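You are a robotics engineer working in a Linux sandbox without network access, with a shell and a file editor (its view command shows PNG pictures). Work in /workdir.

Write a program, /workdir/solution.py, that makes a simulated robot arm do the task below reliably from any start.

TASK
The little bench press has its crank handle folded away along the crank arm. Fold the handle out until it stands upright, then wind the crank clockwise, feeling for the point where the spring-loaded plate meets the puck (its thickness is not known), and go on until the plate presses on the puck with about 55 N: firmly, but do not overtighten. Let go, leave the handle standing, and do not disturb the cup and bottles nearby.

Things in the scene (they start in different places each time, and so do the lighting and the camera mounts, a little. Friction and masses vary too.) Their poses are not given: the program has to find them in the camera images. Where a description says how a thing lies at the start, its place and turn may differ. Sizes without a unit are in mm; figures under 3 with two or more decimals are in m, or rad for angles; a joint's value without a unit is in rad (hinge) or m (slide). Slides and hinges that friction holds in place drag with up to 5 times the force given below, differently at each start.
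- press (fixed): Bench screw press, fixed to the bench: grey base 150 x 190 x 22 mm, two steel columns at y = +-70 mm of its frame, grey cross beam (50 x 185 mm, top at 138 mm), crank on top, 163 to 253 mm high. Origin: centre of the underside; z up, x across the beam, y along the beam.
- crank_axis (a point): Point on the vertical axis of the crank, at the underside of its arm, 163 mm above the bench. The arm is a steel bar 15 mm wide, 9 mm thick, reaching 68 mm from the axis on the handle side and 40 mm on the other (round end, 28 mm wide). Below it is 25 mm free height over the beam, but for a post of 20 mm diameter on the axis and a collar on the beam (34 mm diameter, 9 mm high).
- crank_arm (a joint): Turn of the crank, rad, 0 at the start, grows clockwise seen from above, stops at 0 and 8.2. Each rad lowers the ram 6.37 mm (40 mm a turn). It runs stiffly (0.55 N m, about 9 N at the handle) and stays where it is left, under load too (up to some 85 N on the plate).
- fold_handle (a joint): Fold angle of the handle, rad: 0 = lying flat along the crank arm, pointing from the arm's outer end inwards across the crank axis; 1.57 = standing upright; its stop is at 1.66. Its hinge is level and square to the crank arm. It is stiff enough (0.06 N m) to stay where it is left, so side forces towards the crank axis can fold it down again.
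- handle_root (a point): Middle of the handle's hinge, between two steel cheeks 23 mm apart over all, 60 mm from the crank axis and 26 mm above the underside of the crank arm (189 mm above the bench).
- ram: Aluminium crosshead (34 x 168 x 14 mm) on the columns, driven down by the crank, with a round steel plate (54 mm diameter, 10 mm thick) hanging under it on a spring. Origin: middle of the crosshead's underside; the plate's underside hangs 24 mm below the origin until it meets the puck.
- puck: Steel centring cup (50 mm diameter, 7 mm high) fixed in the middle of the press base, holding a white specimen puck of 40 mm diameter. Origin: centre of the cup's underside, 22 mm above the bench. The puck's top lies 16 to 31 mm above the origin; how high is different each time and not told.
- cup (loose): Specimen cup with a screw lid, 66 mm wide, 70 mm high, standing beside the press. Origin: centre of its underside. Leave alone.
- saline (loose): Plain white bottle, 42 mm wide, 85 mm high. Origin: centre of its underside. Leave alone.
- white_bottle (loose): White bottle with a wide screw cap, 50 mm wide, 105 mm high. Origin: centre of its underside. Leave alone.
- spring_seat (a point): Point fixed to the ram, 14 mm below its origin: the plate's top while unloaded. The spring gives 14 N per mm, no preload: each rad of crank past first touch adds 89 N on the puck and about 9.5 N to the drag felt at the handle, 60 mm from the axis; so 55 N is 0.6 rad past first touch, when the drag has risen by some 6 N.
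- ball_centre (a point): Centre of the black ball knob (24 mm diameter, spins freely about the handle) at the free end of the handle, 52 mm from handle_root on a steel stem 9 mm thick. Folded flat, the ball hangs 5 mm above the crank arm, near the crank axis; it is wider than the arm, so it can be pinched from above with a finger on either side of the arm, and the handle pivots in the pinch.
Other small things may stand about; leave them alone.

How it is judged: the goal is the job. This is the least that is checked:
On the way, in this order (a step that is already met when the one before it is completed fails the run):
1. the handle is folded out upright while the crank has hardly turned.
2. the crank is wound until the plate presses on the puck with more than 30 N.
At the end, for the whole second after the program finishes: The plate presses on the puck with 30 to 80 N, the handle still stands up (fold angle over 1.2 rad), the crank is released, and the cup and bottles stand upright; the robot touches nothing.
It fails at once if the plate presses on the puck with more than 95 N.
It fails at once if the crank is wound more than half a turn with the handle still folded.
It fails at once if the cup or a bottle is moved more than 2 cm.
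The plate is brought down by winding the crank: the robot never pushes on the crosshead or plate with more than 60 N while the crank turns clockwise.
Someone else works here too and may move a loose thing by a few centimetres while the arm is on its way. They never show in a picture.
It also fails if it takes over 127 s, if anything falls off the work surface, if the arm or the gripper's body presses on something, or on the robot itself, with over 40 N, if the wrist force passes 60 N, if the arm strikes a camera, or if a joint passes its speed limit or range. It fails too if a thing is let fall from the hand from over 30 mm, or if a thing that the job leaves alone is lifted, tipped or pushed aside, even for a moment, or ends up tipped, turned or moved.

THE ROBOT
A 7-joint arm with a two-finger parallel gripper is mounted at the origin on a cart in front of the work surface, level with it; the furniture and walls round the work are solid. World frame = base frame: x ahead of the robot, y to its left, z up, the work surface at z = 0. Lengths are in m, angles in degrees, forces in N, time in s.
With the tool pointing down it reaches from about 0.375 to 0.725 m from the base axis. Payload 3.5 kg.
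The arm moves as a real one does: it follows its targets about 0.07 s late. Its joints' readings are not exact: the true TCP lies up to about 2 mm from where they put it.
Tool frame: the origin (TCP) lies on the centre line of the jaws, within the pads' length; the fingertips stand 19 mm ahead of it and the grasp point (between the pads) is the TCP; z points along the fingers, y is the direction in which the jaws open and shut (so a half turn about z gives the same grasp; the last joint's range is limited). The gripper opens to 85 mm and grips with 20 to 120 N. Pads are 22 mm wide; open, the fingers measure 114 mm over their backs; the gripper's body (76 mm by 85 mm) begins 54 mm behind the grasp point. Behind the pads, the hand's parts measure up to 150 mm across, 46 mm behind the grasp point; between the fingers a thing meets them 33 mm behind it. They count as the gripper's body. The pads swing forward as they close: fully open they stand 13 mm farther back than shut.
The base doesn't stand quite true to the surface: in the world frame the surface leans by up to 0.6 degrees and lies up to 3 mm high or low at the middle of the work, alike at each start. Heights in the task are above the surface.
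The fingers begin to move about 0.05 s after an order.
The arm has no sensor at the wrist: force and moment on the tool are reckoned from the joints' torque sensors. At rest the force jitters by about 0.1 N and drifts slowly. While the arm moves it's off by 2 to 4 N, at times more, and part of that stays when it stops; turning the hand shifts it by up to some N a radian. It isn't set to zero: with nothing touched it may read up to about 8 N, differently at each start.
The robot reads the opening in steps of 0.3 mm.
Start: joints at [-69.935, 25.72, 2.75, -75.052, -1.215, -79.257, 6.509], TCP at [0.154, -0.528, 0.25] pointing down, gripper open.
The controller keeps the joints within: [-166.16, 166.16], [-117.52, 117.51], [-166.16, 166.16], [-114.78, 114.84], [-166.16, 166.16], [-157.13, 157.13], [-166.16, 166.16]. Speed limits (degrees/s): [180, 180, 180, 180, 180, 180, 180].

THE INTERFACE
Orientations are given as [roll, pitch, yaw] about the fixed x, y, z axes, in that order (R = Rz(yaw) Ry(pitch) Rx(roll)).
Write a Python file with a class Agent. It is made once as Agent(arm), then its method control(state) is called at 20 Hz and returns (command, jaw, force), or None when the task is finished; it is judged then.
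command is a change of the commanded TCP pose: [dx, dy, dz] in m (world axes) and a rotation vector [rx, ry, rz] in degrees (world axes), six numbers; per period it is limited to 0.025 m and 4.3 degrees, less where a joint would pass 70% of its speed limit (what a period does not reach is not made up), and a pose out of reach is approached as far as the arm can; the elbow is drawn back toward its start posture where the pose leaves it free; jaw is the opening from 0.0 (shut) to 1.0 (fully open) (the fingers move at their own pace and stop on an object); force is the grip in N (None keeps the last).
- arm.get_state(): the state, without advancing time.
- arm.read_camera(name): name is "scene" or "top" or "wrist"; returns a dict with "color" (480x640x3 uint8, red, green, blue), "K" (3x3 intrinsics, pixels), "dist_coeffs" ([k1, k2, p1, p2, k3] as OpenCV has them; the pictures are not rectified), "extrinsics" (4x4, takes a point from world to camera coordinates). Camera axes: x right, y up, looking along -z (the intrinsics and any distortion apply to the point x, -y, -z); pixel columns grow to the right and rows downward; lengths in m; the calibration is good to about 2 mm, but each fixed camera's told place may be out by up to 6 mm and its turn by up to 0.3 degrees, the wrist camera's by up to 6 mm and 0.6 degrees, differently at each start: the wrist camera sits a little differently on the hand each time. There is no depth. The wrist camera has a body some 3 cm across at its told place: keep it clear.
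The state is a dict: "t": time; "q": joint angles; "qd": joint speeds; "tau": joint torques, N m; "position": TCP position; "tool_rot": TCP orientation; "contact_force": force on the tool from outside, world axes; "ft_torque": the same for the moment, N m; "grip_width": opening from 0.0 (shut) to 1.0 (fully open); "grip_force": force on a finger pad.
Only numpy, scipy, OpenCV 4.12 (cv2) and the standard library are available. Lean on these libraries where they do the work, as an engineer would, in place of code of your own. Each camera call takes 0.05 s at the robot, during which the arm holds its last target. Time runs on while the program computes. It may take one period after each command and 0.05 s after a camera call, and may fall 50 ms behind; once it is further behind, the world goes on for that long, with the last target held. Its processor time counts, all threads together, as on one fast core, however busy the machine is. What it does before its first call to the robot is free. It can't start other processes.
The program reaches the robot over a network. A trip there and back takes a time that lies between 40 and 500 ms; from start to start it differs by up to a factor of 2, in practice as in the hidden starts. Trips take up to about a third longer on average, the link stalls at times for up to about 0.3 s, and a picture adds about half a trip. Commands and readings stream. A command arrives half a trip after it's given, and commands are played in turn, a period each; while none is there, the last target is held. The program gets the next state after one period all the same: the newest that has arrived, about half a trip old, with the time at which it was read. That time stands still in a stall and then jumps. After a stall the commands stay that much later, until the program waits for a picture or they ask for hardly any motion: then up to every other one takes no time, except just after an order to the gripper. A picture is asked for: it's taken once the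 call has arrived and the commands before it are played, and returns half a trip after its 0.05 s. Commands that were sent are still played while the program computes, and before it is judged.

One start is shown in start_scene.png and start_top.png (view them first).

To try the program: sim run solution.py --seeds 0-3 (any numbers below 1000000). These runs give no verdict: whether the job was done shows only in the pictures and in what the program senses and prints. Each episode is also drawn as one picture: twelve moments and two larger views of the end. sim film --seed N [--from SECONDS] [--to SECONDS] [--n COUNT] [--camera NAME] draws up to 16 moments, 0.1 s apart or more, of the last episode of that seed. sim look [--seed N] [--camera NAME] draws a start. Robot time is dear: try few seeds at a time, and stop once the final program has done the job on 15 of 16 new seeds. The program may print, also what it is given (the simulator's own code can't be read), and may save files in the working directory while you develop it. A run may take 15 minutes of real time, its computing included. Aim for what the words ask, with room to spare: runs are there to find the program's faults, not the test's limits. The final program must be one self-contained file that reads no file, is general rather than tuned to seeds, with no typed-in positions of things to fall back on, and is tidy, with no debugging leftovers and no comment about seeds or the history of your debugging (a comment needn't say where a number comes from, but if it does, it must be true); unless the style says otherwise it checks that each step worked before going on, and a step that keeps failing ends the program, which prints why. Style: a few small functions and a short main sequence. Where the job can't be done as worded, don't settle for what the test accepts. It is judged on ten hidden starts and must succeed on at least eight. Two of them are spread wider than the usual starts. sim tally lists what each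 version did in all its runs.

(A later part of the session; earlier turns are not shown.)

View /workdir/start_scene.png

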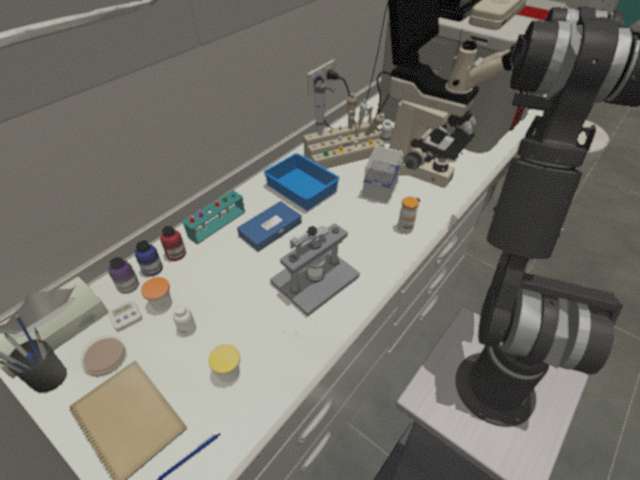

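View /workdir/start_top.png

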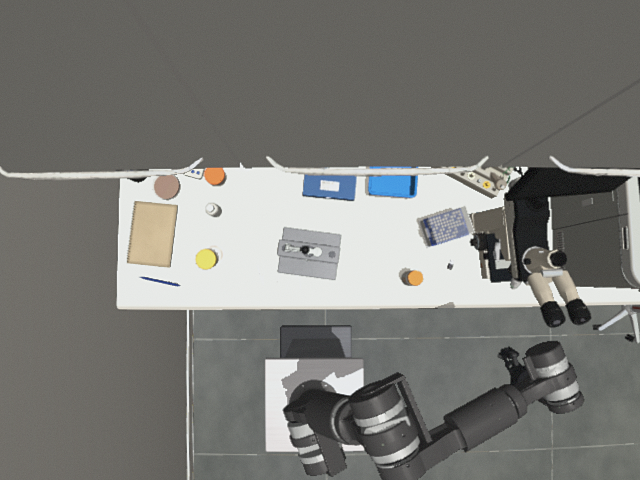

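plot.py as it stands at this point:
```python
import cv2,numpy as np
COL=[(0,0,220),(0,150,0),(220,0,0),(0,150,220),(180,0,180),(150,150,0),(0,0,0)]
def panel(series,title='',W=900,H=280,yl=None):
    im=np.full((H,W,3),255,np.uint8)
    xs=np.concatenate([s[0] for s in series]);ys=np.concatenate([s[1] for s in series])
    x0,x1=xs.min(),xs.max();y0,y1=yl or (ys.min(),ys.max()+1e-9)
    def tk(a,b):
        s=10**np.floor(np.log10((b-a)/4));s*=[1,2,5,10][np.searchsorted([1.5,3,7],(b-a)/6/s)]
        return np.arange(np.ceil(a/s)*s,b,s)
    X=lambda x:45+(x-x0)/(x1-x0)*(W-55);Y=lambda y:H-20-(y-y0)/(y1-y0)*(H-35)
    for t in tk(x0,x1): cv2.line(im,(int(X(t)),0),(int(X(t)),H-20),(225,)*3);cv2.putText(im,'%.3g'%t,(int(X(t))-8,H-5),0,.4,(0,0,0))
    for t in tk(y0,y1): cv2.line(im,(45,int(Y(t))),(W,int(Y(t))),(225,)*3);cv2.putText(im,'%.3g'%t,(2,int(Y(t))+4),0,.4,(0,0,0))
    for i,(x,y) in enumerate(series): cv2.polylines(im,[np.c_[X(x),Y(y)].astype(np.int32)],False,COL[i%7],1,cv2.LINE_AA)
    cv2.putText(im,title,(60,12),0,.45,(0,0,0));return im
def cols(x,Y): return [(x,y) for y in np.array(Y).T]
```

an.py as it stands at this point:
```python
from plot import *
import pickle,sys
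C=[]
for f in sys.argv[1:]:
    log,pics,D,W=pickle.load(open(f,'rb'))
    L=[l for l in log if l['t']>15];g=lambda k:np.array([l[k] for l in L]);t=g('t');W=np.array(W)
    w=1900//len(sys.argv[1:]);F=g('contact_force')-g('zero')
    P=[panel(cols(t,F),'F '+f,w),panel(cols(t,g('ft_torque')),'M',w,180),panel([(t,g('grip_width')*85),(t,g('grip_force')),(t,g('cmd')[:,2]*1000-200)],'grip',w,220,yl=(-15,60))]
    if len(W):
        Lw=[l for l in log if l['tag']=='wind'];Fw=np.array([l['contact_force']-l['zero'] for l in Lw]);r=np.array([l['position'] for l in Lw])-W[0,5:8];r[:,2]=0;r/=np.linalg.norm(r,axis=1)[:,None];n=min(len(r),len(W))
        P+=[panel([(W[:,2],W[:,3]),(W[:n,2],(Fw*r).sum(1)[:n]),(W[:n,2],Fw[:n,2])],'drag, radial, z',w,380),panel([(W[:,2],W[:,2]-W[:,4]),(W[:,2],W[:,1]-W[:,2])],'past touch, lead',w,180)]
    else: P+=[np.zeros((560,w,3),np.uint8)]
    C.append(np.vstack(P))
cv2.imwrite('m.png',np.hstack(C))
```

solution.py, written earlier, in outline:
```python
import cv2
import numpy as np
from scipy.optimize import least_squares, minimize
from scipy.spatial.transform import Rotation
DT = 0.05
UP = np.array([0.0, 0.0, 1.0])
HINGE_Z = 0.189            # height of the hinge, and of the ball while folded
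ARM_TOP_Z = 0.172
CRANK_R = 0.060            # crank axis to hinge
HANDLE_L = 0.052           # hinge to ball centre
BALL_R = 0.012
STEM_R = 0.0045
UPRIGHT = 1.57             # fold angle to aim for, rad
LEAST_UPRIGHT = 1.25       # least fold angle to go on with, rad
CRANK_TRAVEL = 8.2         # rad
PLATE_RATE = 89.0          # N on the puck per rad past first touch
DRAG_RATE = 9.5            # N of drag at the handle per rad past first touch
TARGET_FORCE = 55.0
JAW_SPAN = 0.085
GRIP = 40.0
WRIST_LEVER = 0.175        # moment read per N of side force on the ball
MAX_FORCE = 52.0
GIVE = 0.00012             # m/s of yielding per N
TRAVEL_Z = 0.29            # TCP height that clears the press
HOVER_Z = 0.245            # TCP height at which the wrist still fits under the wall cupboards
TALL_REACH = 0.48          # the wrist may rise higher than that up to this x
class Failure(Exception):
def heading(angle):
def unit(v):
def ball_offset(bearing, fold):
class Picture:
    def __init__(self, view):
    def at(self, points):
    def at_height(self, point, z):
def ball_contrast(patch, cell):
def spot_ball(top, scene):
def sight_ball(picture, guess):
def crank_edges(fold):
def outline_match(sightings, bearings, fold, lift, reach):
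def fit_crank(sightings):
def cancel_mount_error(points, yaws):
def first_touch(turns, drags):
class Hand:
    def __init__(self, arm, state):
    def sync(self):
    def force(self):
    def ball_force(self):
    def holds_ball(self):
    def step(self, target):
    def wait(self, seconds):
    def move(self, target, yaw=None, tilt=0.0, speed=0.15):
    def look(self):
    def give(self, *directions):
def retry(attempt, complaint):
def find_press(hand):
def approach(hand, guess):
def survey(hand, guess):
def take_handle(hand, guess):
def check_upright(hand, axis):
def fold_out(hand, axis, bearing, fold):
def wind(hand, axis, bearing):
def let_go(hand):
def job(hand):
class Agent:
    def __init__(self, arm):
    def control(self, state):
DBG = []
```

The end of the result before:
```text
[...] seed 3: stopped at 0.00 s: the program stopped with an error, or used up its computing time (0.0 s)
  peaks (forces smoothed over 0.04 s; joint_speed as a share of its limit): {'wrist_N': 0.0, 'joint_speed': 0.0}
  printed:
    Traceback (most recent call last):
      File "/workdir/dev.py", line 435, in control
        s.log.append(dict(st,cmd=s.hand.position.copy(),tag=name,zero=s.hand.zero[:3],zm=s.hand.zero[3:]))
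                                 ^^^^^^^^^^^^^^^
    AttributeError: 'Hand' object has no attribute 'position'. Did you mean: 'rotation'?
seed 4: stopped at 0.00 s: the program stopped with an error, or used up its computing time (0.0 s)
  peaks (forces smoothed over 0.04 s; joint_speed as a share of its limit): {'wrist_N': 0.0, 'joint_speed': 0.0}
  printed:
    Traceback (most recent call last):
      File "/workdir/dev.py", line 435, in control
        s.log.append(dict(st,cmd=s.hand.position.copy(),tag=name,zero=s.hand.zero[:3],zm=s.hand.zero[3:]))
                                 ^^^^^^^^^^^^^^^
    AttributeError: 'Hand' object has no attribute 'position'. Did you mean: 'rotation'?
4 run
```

```bash
cd /workdir; sed -i 's/s.hand.position.copy/s.hand.target.copy/' wrap.txt; rm data/r_*; cat solution.py wrap.txt > dev.py; sim run dev.py --seeds 1-4
cat > an.py <<'E'
from plot import *
import pickle,sys
C=[]
for f in sys.argv[1:]:
    log,pics,D,W=pickle.load(open(f,'rb'));W=np.array(W);w=1900//len(sys.argv[1:])
    L=[l for l in log if l['t']>15];g=lambda k:np.array([l[k] for l in L]);t=g('t')
    P=[panel(cols(t,g('contact_force')-g('zero')),'F '+f,w,240)]
    L=[l for l in log if l['tag']=='wind'][:len(W)];W=W[:len(L)]
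    F=g('contact_force')-g('zero');M=g('ft_torque')-g('zm')
    r=g('position')-W[:,5:8];rad=np.hypot(r[:,0],r[:,1]);r[:,2]=0;r/=rad[:,None];tn=np.c_[-r[:,1],r[:,0],0*rad]
    Fm=np.c_[-M[:,1],M[:,0],0*rad]/.175;a=W[:,2]
    P+=[panel([(a,(F*tn).sum(1)),(a,(Fm*tn).sum(1)),(np.array([W[-1,4]]*2),np.array([5,15]))],'drag F, M',w,380),panel([(a,(Fm*r).sum(1)),(a,F[:,2]),(a,(rad-.06)*1000)],'radial, z, r',w,240),panel([(a,a-W[:,4]),(a,W[:,1]-a)],'past, lead',w,160)]
    P.append(cv2.resize(pics[-1][1]['color'][...,::-1],(w,w*3//4)))
    C.append(np.vstack(P))
cv2.imwrite('m.png',np.hstack(C))
E
python3 an.py data/r_*
```

View /workdir/m.png

```text
seed 1: ran (78.18 s, 0.46 s of it while the program computed)
  peaks (forces smoothed over 0.04 s; joint_speed as a share of its limit): {'wrist_N': 17.56, 'joint_speed': 0.4}
  printed:
    Plate met the puck after 5.24 rad; wound 0.59 rad further.
    job done at 68.025
    ('spot', array([0.4397, 0.117 , 0.199 ]), 0.84477425, 1.736634)
    ('ball', 0.6420877, 0.011465098149903142, 0.6888888888888889)
    ('ball', 0.59894276, 0.011365463017026586, 0.7777777777777778)
    ('ball', 0.65616417, 0.011037468025246721, 0.8)
    ('crank', array([2.4871, 0.    , 0.    ]), array([ 2.504 ,  0.0552, -0.0056]), 0.5144624, 0.41990915, 0.49821507930755615)
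    ('mount', (-0.3295973312572752+4.909470439910597j), 0.03431838023209978)
    ('ball', 0.8419695, 0.01154733168073372, 1.0)
    ('left', array([ 4.4594,  3.4191, -0.9614]))
    wind [63.2333  6.0994  5.8334 17.268   5.2386  0.4518  0.1047  0.189  -0.0039 -0.      0.0031]
    data/r_439_116.pkl
seed 2: ran (64.89 s, 0.44 s of it while the program computed)
  peaks (forces smoothed over 0.04 s; joint_speed as a share of its limit): {'wrist_N': 17.52, 'joint_speed': 0.47}
  printed:
    Plate met the puck after 4.71 rad; wound 0.59 rad further.
    job done at 56.1917
    ('spot', array([0.502, 0.058, 0.189]), 0.753304, 1.6202168)
    ('ball', 1.0106289, 0.01223209712037917, 0.8222222222222222)
    ('ball', 1.2595482, 0.011925156701388986, 0.8222222222222222)
    ('ball', 0.933619, 0.012157601302468245, 0.8)
    ('crank', array([1.4923, 0.2   , 0.    ]), array([ 1.4946,  0.251 , -0.0071]), 0.6582329, 0.44982633, 0.6290313601493835)
    ('mount', (-1.9858932408174137-0.1021354572197136j), 0.06897568296502798)
    ('ball', 1.1507938, 0.011260852456859718, 1.0)
    ('left', array([-0.8368, -3.1514,  1.221 ]))
    wind [51.5083  5.4757  5.3068 18.0966  4.713   0.4948  0.0455  0.189  -0.0028 -0.0043  0.0007]
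    data/r_502_58.pkl
seed 3: ran (63.89 s, 0.37 s of it while the program computed)
  peaks (forces smoothed over 0.04 s; joint_speed as a share of its limit): {'wrist_N': 16.37, 'joint_speed': 0.71}
  printed:
    Plate met the puck after 4.73 rad; wound 0.59 rad further.
    job done at 55.7333
    ('spot', array([ 0.546, -0.172,  0.189]), 0.7322812, 1.4200237)
    ('ball', 0.78831434, 0.01187176938606175, 0.8)
    ('ball', 1.0431283, 0.011915920442126934, 0.8333333333333334)
    ('ball', 0.66632557, 0.012119827232305423, 0.8222222222222222)
    ('crank', array([1.6493, 0.1   , 0.    ]), array([ 1.6493,  0.1079, -0.0055]), 0.48549065, 0.34090975, 0.4125858247280121)
    ('mount', (2.1589377493881234+0.8053810678666087j), 0.0968538366214311)
    ('ball', 1.0715206, 0.01142256998334458, 0.9888888888888889)
    ('left', array([-1.2576,  0.5883, -0.3973]))
    wind [50.8833  5.5793  5.3242 15.8697  4.7292  0.549  -0.1763  0.189  -0.0039 -0.0013 -0.0005]
    data/r_546_-171.pkl
seed 4: ran (63.89 s, 0.38 s of it while the program computed)
  peaks (forces smoothed over 0.04 s; joint_speed as a share of its limit): {'wrist_N': 17.66, 'joint_speed': 0.39}
  printed:
    Plate met the puck after 4.03 rad; wound 0.59 rad further.
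    job done at 55.2417
    ('spot', array([0.5222, 0.0116, 0.209 ]), 0.8755641, 1.4688916)
    ('ball', 0.74274445, 0.01110479917639556, 0.8222222222222222)
    ('ball', 0.6731355, 0.011225138864976744, 0.7888888888888889)
    ('ball', 0.6766145, 0.010898146147140957, 0.8444444444444444)
    ('crank', array([1.0472, 0.1   , 0.    ]), array([ 1.0558,  0.1694, -0.006 ]), 0.5943143, 0.45388606, 0.46534061431884766)
    ('mount', (3.4795482952555865+0.9172505377478439j), 0.009262328416167991)
    ('ball', 0.8041022, 0.011423919033736926, 1.0)
    ('left', array([ 0.0584,  2.8382, -1.0738]))
    wind [50.425   4.8415  4.6222 15.5387  4.0288  0.5259  0.0018  0.189  -0.0036 -0.0015 -0.0037]
    data/r_522_11.pkl
seed 1 drawn, picture: /workdir/pics/film_18_1.png
seed 2 drawn, picture: /workdir/pics/film_18_2.png
seed 3 drawn, picture: /workdir/pics/film_18_3.png
seed 4 drawn, picture: /workdir/pics/film_18_4.png
4 run
```

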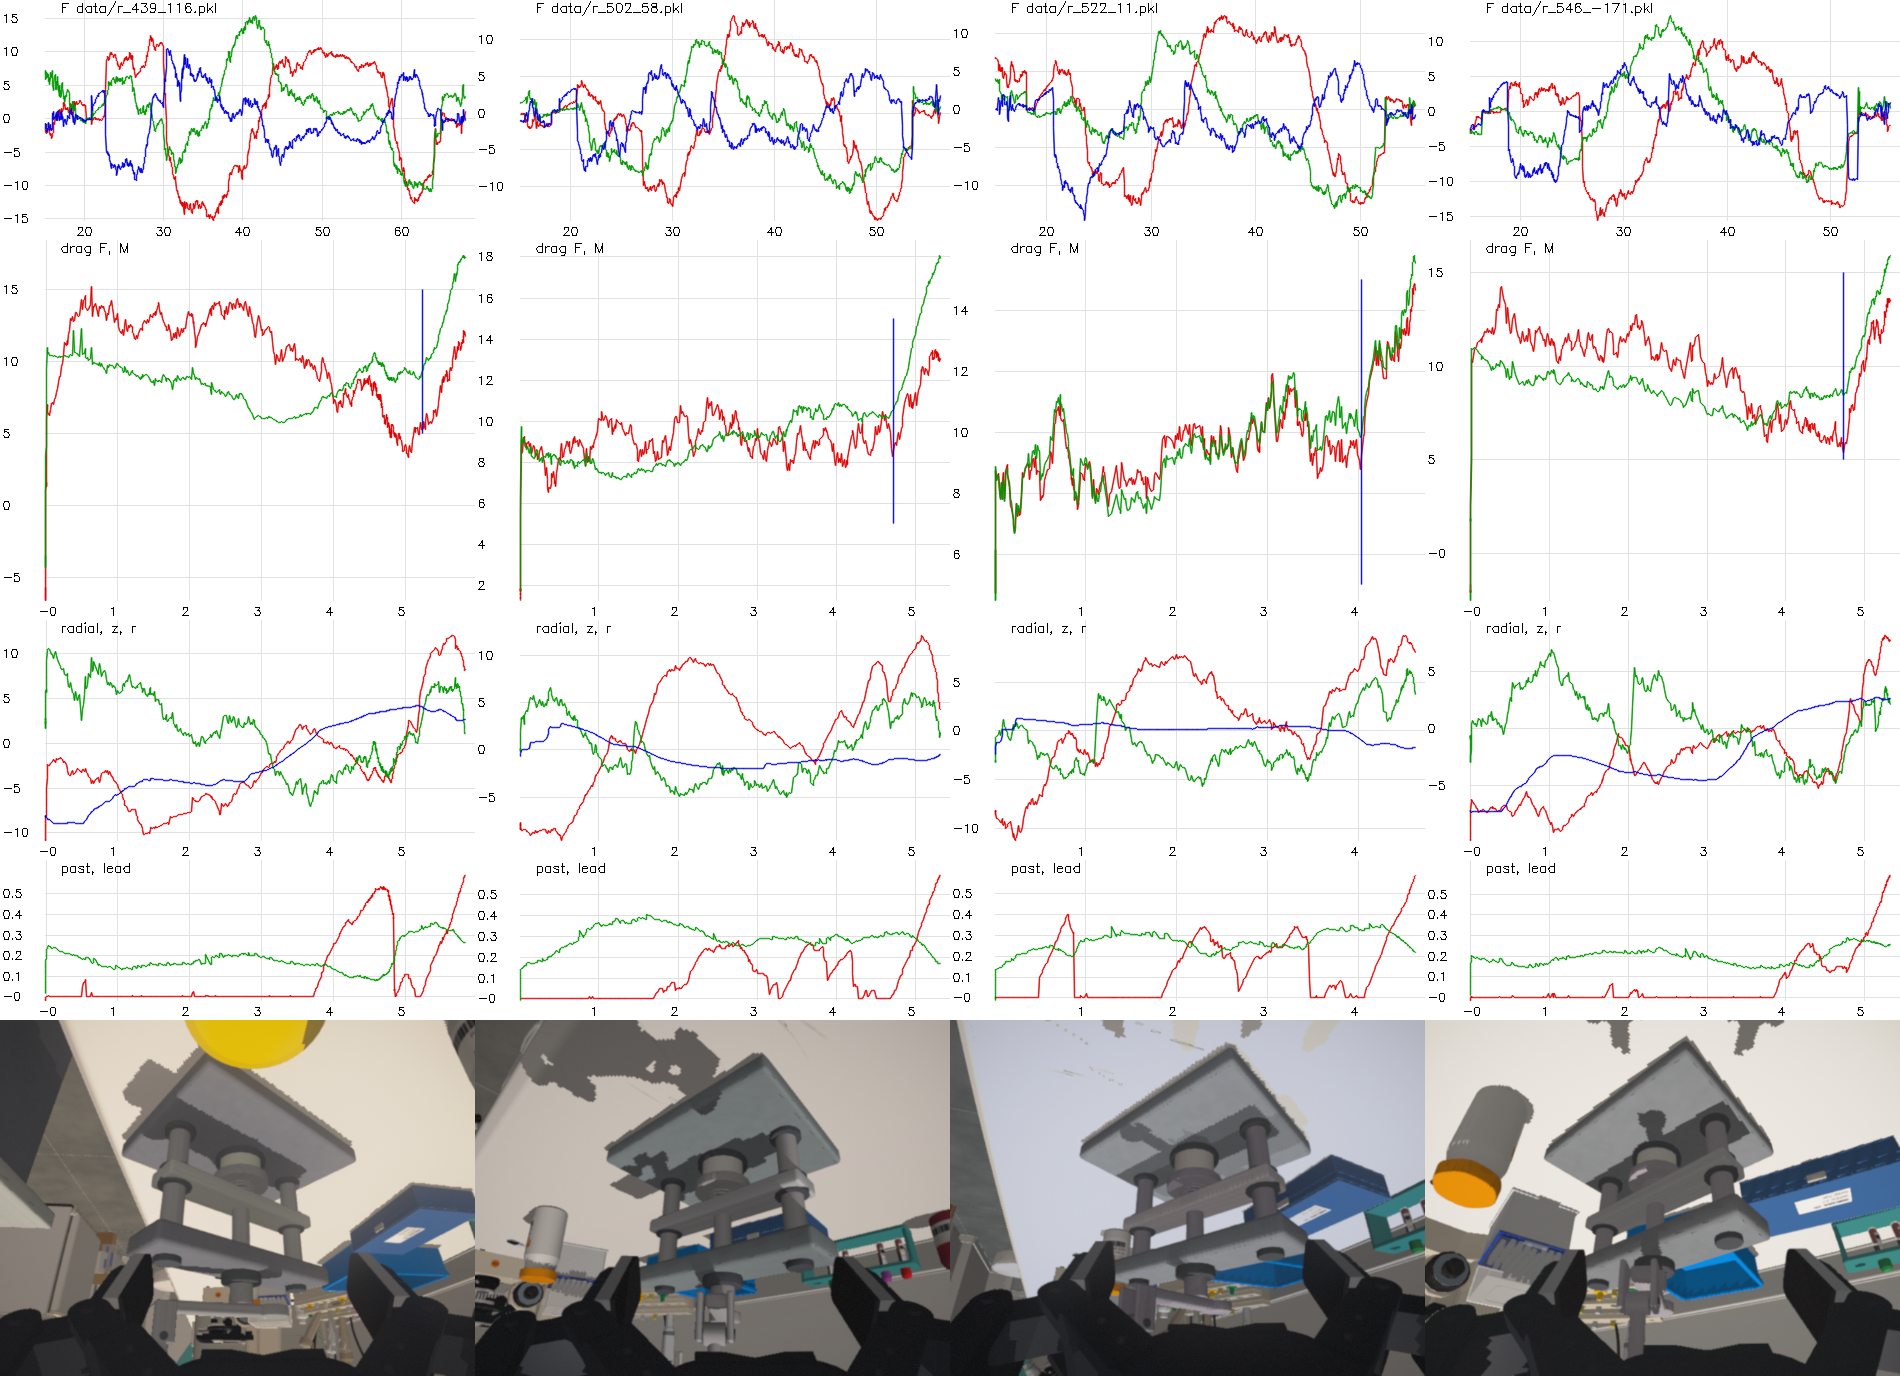

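```bash
cd /workdir; cat > gap.py <<'E'
# dev only: measure the spring's compression in the side picture
import pickle,sys,cv2,numpy as np,probe2
from solution import Picture,heading
from scipy.optimize import minimize
from scipy.spatial.transform import Rotation as Rot
ims=[]
def seg(a,b,n=24): 
    a,b=np.array(a,float),np.array(b,float);return a+np.linspace(.06,.94,n)[:,None]*(b-a),np.tile(b-a,(n,1))
for f in sys.argv[1:]:
    log,pics,D,W=pickle.load(open(f,'rb'));W=np.array(W);v=pics[-1][1];P=Picture(v)
    col=cv2.GaussianBlur(np.log(10+v['color'].astype(np.float32)),(0,0),.6)
    ax=W[-1,5:8]*[1,1,0];b=[d for d in D if d[0]=='crank'][-1][2][0]
    def world(p,x): return Rot.from_rotvec([0,0,b-np.pi/2+x[3]/100]).apply(p/1000)+ax+x[:3]/1000
    e=Rot.from_rotvec([0,0,b-np.pi/2]).inv().apply(P.eye-ax);sx,sy=np.sign(e[:2]);az=np.arctan2(e[1],e[0])
    def score(E,x,h=.7):
        p,t=E;u=probe2.project(v,world(p,x));d=probe2.project(v,world(p+t/np.linalg.norm(t,axis=1)[:,None],x))-u
        n=(d[:,::-1]*[1,-1]/np.linalg.norm(d,axis=1)[:,None]).astype(np.float32)
        s=lambda q:cv2.remap(col,q[None].astype(np.float32),None,cv2.INTER_CUBIC)[0]
        return np.tanh(np.linalg.norm(s(u+h*n)-s(u-h*n),axis=1)/.25).mean()
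    cat=lambda L:tuple(np.vstack(z) for z in zip(*L))
    def arc(r,z,w=1.2):
        a=az+np.linspace(-w,w,30);return np.c_[r*np.cos(a),r*np.sin(a),z+0*a],np.c_[-np.sin(a),np.cos(a),0*a]
    fixed=cat([seg([75*sx,-95,0],[75*sx,95,0]),seg([-75,95*sy,0],[75,95*sy,0]),seg([75*sx,-95,22],[75*sx,95,22]),seg([-75,95*sy,22],[75,95*sy,22]),seg([-75*sx,60*sy,22],[-75*sx,95*sy,22],8),seg([40*sx,-95*sy,22],[75*sx,-95*sy,22],8),seg([25*sx,-92,138],[25*sx,92,138]),seg([-25,92.5*sy,138],[25,92.5*sy,138],10),arc(25,22)])
    rng=np.random.default_rng(0);best=None
    X=rng.uniform(-1,1,(2500,4))*[8,8,12,1.5];sc=[score(fixed,x,1.5) for x in X]
    x=min((minimize(lambda x:-score(fixed,x),X[i],method='Nelder-Mead',options=dict(initial_simplex=X[i]+np.eye(5,4))) for i in np.argsort(sc)[-8:]),key=lambda r:r.fun).x
    ram=lambda z:cat([seg([17*sx,-60,z],[17*sx,60,z]),seg([17*sx,-60,z+14],[17*sx,60,z+14]),seg([-17,84*sy,z],[17,84*sy,z],10),seg([-17,84*sy,z+14],[17,84*sy,z+14],10),seg([-17*sx,-10*sy,z+14],[-17*sx,-50*sy,z+14],12)])
    pl=lambda z:cat([arc(27,z),arc(27,z+10)])
    zs=np.arange(55,100,.1);zr=zs[np.argmax([score(ram(z),x) for z in zs])]
    zs=np.arange(zr-26,zr-15,.1);zp=zs[np.argmax([score(pl(z),x) for z in zs])]
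    print(f,'pose',x.round(1),'ram %.1f plate %.1f  force %.0f N | turn %.2f ram0 %.1f'%(zr,zp,14*(24-zr+zp),W[-1,2],zr+6.37*W[-1,2]))
    im=cv2.resize(v['color'][...,::-1],None,fx=4,fy=4,interpolation=cv2.INTER_CUBIC);im=(255*(im/255.)**.8).astype(np.uint8)
    for E,c in((fixed,(255,0,0)),(ram(zr),(0,0,255)),(pl(zp),(0,200,0))):
        for u in probe2.project(v,world(E[0],x)): cv2.circle(im,tuple((u*4+2).astype(int)),1,c,-1)
    u=(probe2.project(v,world(np.array([[0,0,55.]]),x))[0]*4).astype(int);ims.append(im[u[1]-300:u[1]+300,u[0]-470:u[0]+470][::-1,::-1])
if len(ims)%2: ims.append(ims[0]*0)
cv2.imwrite('g.png',np.vstack([np.hstack(ims[i:i+2]) for i in range(0,min(4,len(ims)),2)]))
E
python3 gap.py data/r_*
cat > an5.py <<'E'
from plot import *
import pickle,sys
np.set_printoptions(precision=3,suppress=True,linewidth=200)
C=[]
for f in sys.argv[1:]:
    log,pics,D,W=pickle.load(open(f,'rb'));W=np.array(W);w=1900//len(sys.argv[1:])
    L=[l for l in log if l['tag']=='approach'];g=lambda k:np.array([l[k] for l in L])
    F=np.diff(g('contact_force'),axis=0);M=np.diff(g('ft_torque'),axis=0)
    A=np.linalg.lstsq(F,M,rcond=None)[0].T;print(f,'free',A.ravel(),F.std(0),(M-F@A.T).std(0))
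    L=[l for l in log if l['tag']=='wind'][20:]
    F=np.diff(g('contact_force'),axis=0);M=np.diff(g('ft_torque'),axis=0)
    A2=np.linalg.lstsq(F,M,rcond=None)[0].T;print(f,'wind',A2.ravel(),F.std(0),(M-F@A2.T).std(0))
    L=[l for l in log if 1.5<l['t']<35];t=g('t')
    C.append(np.vstack([panel(cols(t,g('contact_force')),'F',w),panel(cols(t,g('ft_torque')),'M',w,yl=(-1,1)),panel(cols(t,(g('position')-g('cmd')).clip(-.012,.012)*1000),'pos-cmd',w),panel(cols(t,g('qd').clip(-20,20)),'qd',w)]))
cv2.imwrite('m.png',np.hstack(C))
E
python3 an5.py data/r_*
```

View /workdir/g.png

View /workdir/m.png

```text
data/r_439_116.pkl pose [-3.3 -6.8 -4.2 -0.3] ram 99.9 plate 75.9  force -0 N | turn 5.83 ram0 137.1
data/r_502_58.pkl pose [ 6.1 -6.6 -2.2 -2.9] ram 91.5 plate 68.0  force 7 N | turn 5.31 ram0 125.3
data/r_522_11.pkl pose [-0.3 -8.1 -9.5 -0.2] ram 75.6 plate 54.1  force 35 N | turn 4.62 ram0 105.0
data/r_546_-171.pkl pose [ 2.1 -0.8 -3.  -1. ] ram 95.8 plate 80.2  force 118 N | turn 5.32 ram0 129.7
data/r_439_116.pkl free [ 0.001  0.034 -0.076 -0.033 -0.007  0.004  0.057 -0.012 -0.001] [0.979 0.857 0.703] [0.02  0.019 0.035]
data/r_439_116.pkl wind [ 0.009  0.055 -0.034 -0.078 -0.013 -0.024  0.038  0.035  0.007] [0.355 0.321 0.388] [0.029 0.032 0.014]
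data/r_502_58.pkl free [ 0.012  0.032 -0.012  0.008 -0.013  0.071  0.018 -0.025 -0.002] [1.058 1.351 0.746] [0.07  0.052 0.051]
data/r_502_58.pkl wind [ 0.007 -0.    -0.014 -0.033 -0.005 -0.025  0.006  0.056  0.003] [0.369 0.342 0.369] [0.027 0.044 0.012]
data/r_522_11.pkl free [-0.007  0.092  0.012 -0.09   0.001  0.033 -0.005 -0.012  0.008] [1.088 1.307 0.899] [0.054 0.052 0.036]
data/r_522_11.pkl wind [-0.006  0.142 -0.036 -0.147  0.003  0.     0.037  0.007  0.007] [0.367 0.343 0.37 ] [0.019 0.018 0.011]
data/r_546_-171.pkl free [-0.007  0.067 -0.036 -0.068  0.005 -0.     0.01   0.01   0.007] [1.79  0.961 0.888] [0.019 0.013 0.025]
data/r_546_-171.pkl wind [ 0.003  0.068  0.023 -0.091 -0.003  0.013 -0.024  0.003 -0.004] [0.39  0.334 0.392] [0.018 0.025 0.009]
```

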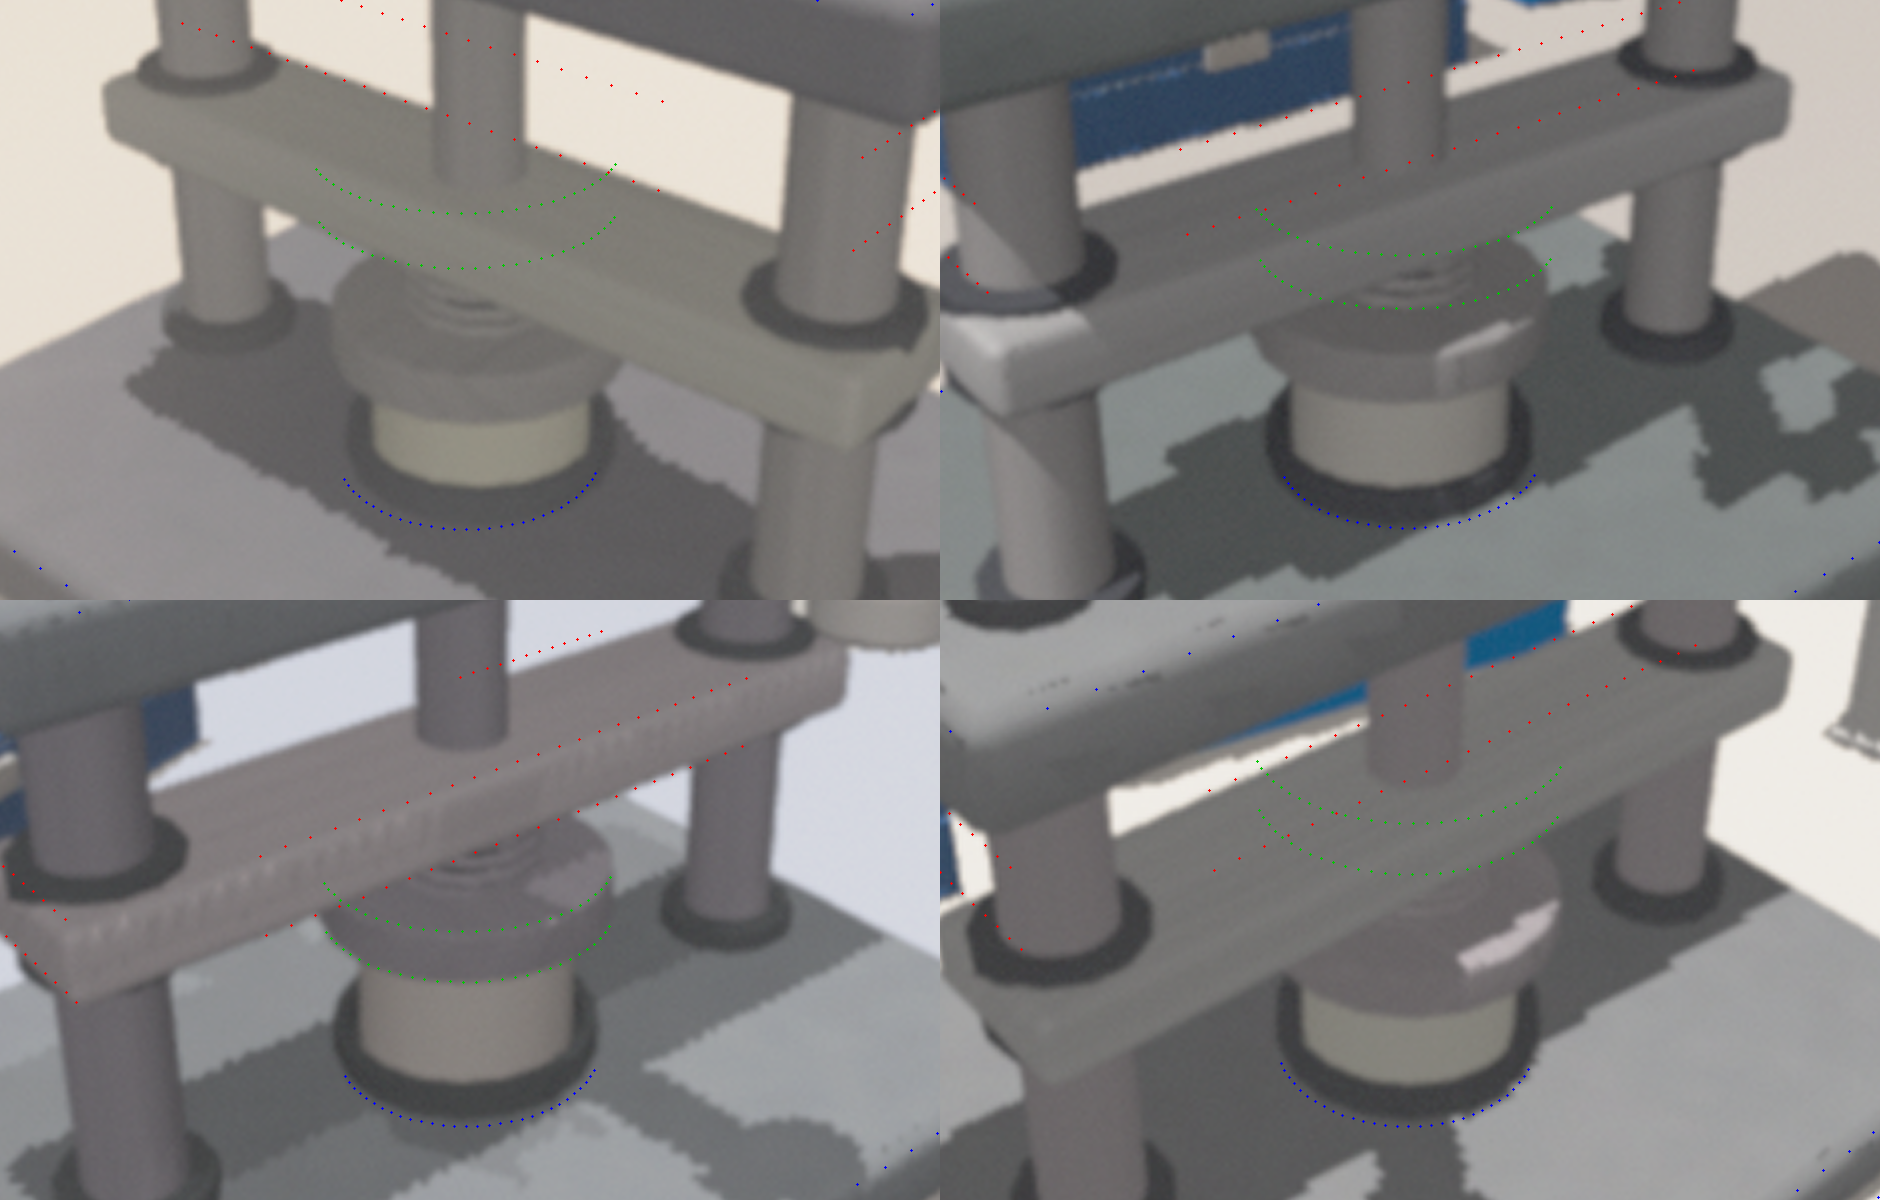

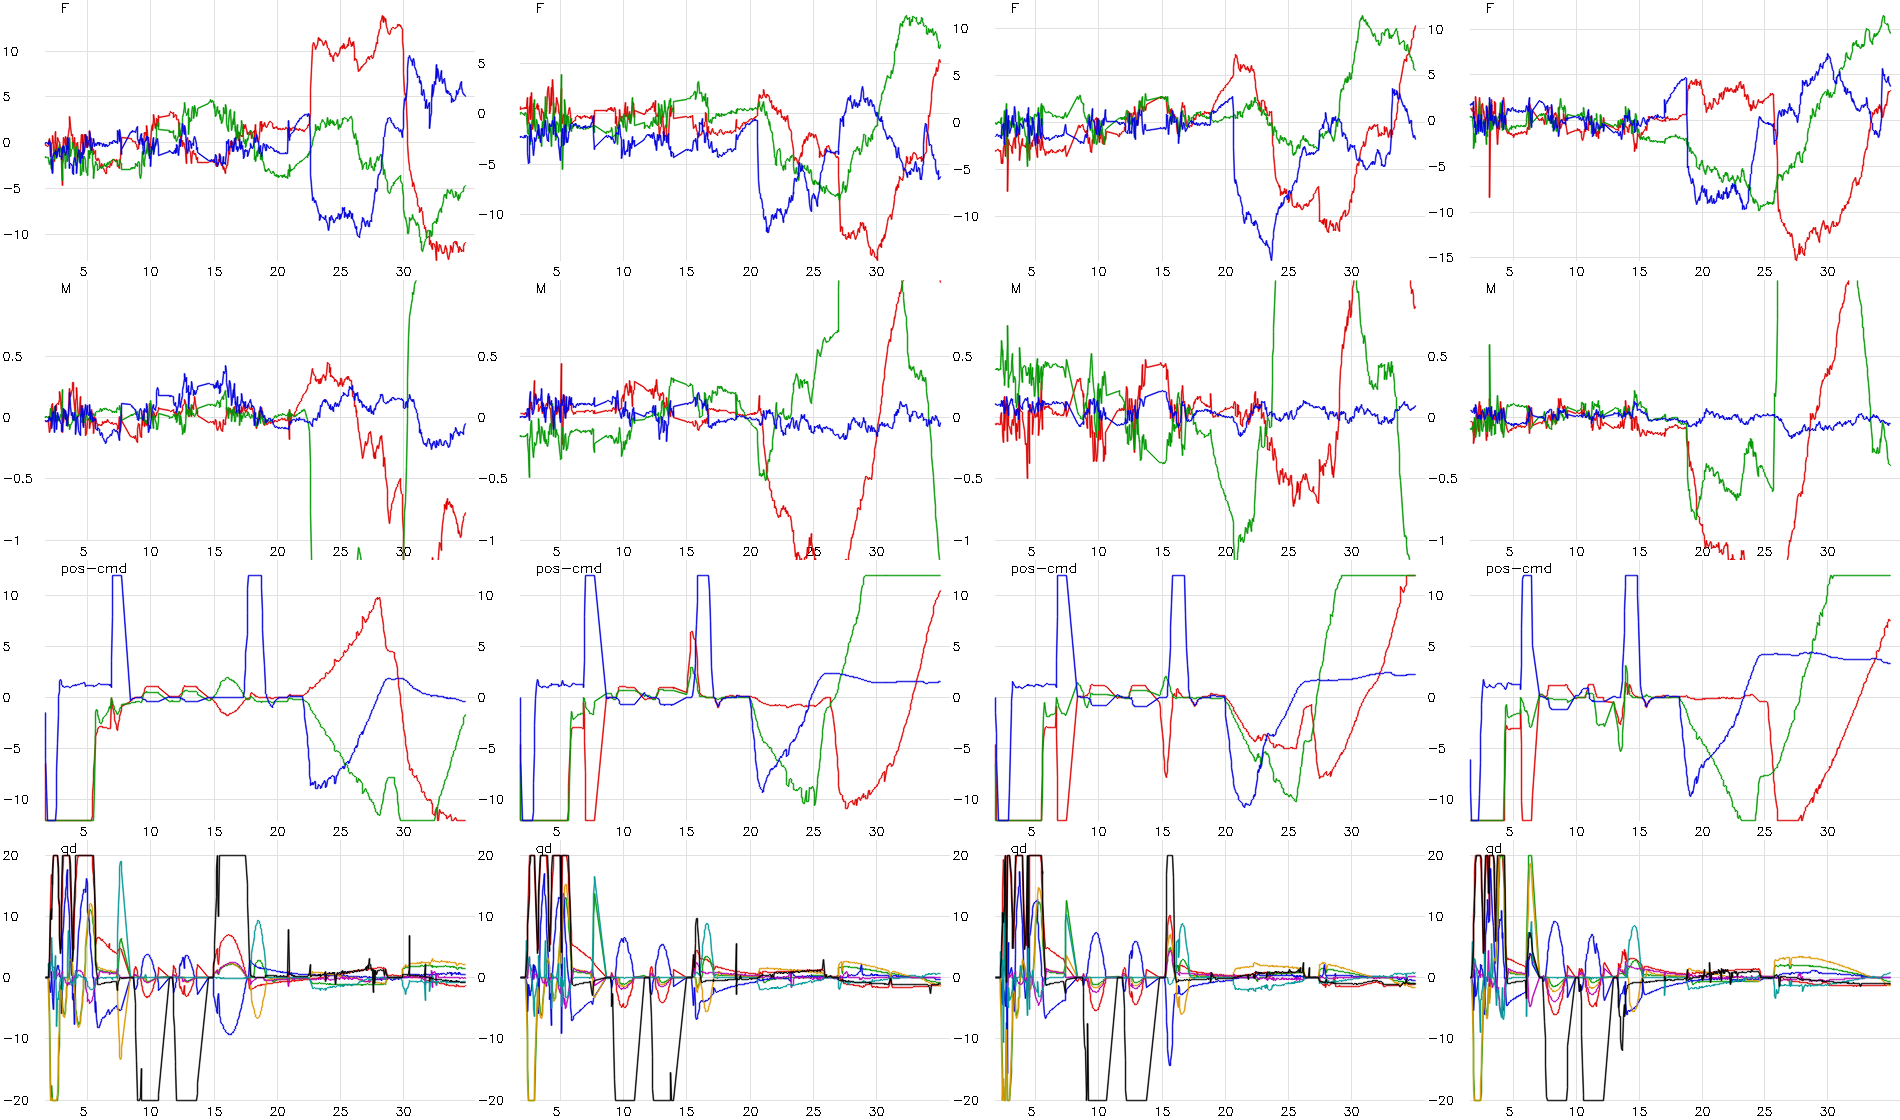

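```bash
cd /workdir; python3 - <<'E'
s=open('gap.py').read()
a=s.index("    fixed=cat(");b=s.index("    print(f,'pose'")
s=s[:a]+'''    def sil(cy,r,z0,z1,n=12):
        d=e[:2]*1000-[0,cy];d/=np.linalg.norm(d);o=np.array([-d[1],d[0]])*r
        return cat([seg([s_*o[0],cy+s_*o[1],z0],[s_*o[0],cy+s_*o[1],z1],n) for s_ in(-1,1)])
    fixed=cat([seg([75*sx,-95,0],[75*sx,95,0]),seg([-75,95*sy,0],[75,95*sy,0]),seg([-75*sx,60*sy,22],[-75*sx,95*sy,22],8),seg([40*sx,-95*sy,22],[75*sx,-95*sy,22],8),seg([25*sx,-92,138],[25*sx,92,138],12),arc(20,29),arc(20,29,1.4),sil(0,20,29,35,6),sil(70,10,32,55),sil(-70,10,32,55),sil(70,10,96,104,6),sil(-70,10,98,116)])
    rng=np.random.default_rng(0)
    X=rng.uniform(-1,1,(6000,4))*[8,8,10,1.5]-[0,0,3,0];sc=[score(fixed,x,1.2) for x in X]
    x=min((minimize(lambda x:-score(fixed,x),X[i],method='Nelder-Mead',options=dict(initial_simplex=X[i]+np.eye(5,4))) for i in np.argsort(sc)[-12:]),key=lambda r:r.fun).x
    ram=lambda z:cat([seg([17*sx,-60*sy,z],[17*sx,-30*sy,z],12),seg([17*sx,30*sy,z],[17*sx,55*sy,z],12),seg([-17*sx,-5*sy,z+14],[-17*sx,-55*sy,z+14],12),seg([-17*sx,25*sy,z+14],[-17*sx,40*sy,z+14],12)])
    pl=lambda z:arc(27,z,.6)
    zs=np.arange(36,56,.1);zp=zs[np.argmax([score(pl(z),x) for z in zs])]
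    zs=np.arange(zp+15,zp+27,.1);zr=zs[np.argmax([score(ram(z),x) for z in zs])]
'''+s[b:]
open('gap.py','w').write(s)
E
python3 gap.py data/r_*
```

View /workdir/g.png

```text
data/r_439_116.pkl pose [-5.8 -4.5 -4.1 -0.5] ram 54.3 plate 36.0  force 80 N | turn 5.83 ram0 91.5
data/r_502_58.pkl pose [ 8.7 -7.5 -5.8 -2.4] ram 57.7 plate 36.0  force 32 N | turn 5.31 ram0 91.5
data/r_522_11.pkl pose [  0.1  -8.5 -10.7  -0.4] ram 74.2 plate 54.7  force 63 N | turn 4.62 ram0 103.6
data/r_546_-171.pkl pose [ 3.  -1.6 -5.  -1.1] ram 62.6 plate 36.0  force -36 N | turn 5.32 ram0 96.5
```

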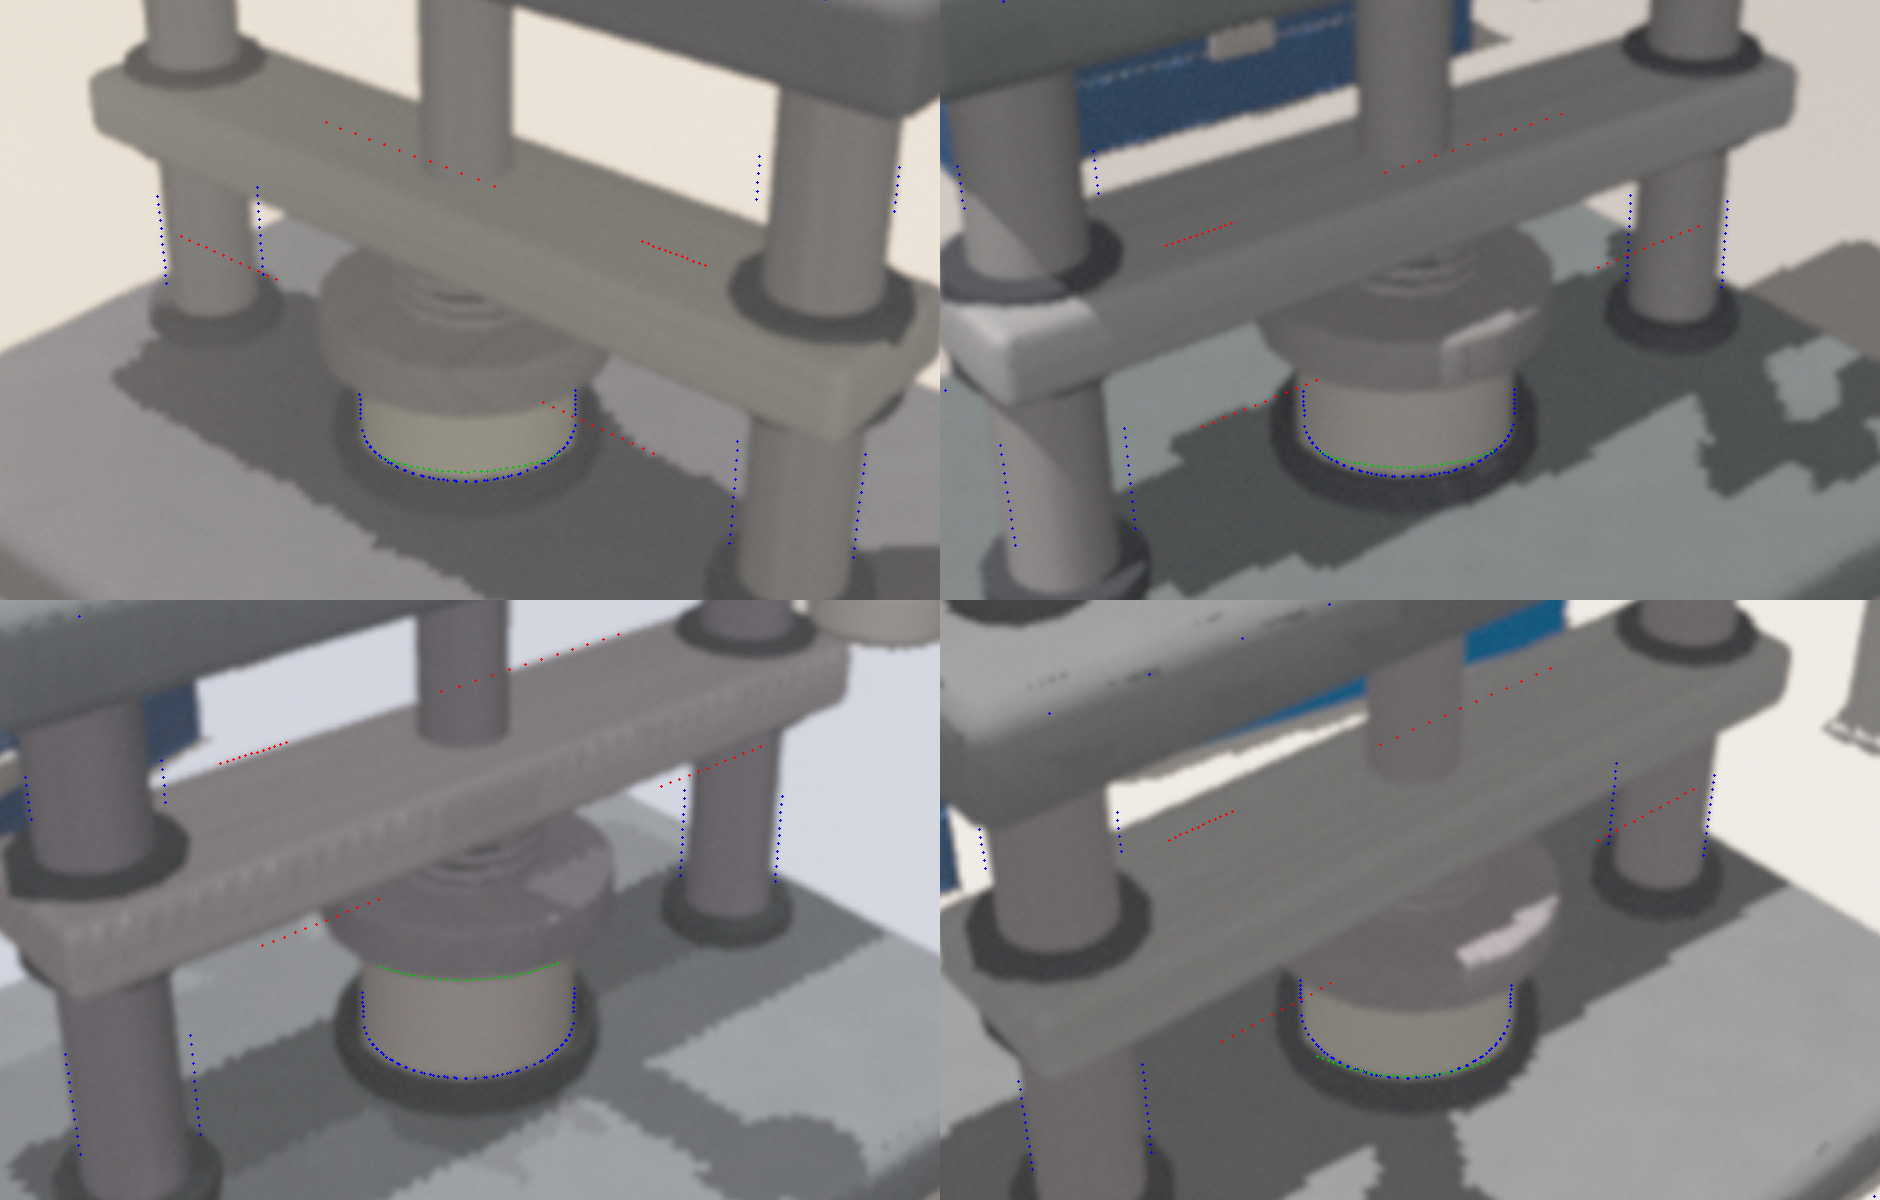

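```bash
cd /workdir; sed -i 's/sil(70,10/sil(70,9/g; s/sil(-70,10/sil(-70,9/g; s/np.arange(36,56,.1)/np.arange(40,57,.1)/' gap.py; python3 gap.py data/r_*
```

View /workdir/g.png

```text
data/r_439_116.pkl pose [-6.  -3.2 -3.2 -0.3] ram 65.1 plate 47.2  force 85 N | turn 5.83 ram0 102.3
data/r_502_58.pkl pose [ 8.7 -6.6 -4.8 -4.8] ram 70.7 plate 50.9  force 59 N | turn 5.31 ram0 104.5
data/r_522_11.pkl pose [  0.3  -8.  -10.5  -1.3] ram 74.1 plate 54.8  force 66 N | turn 4.62 ram0 103.5
data/r_546_-171.pkl pose [ 2.4 -1.2 -4.5 -1.8] ram 69.8 plate 50.9  force 71 N | turn 5.32 ram0 103.7
```

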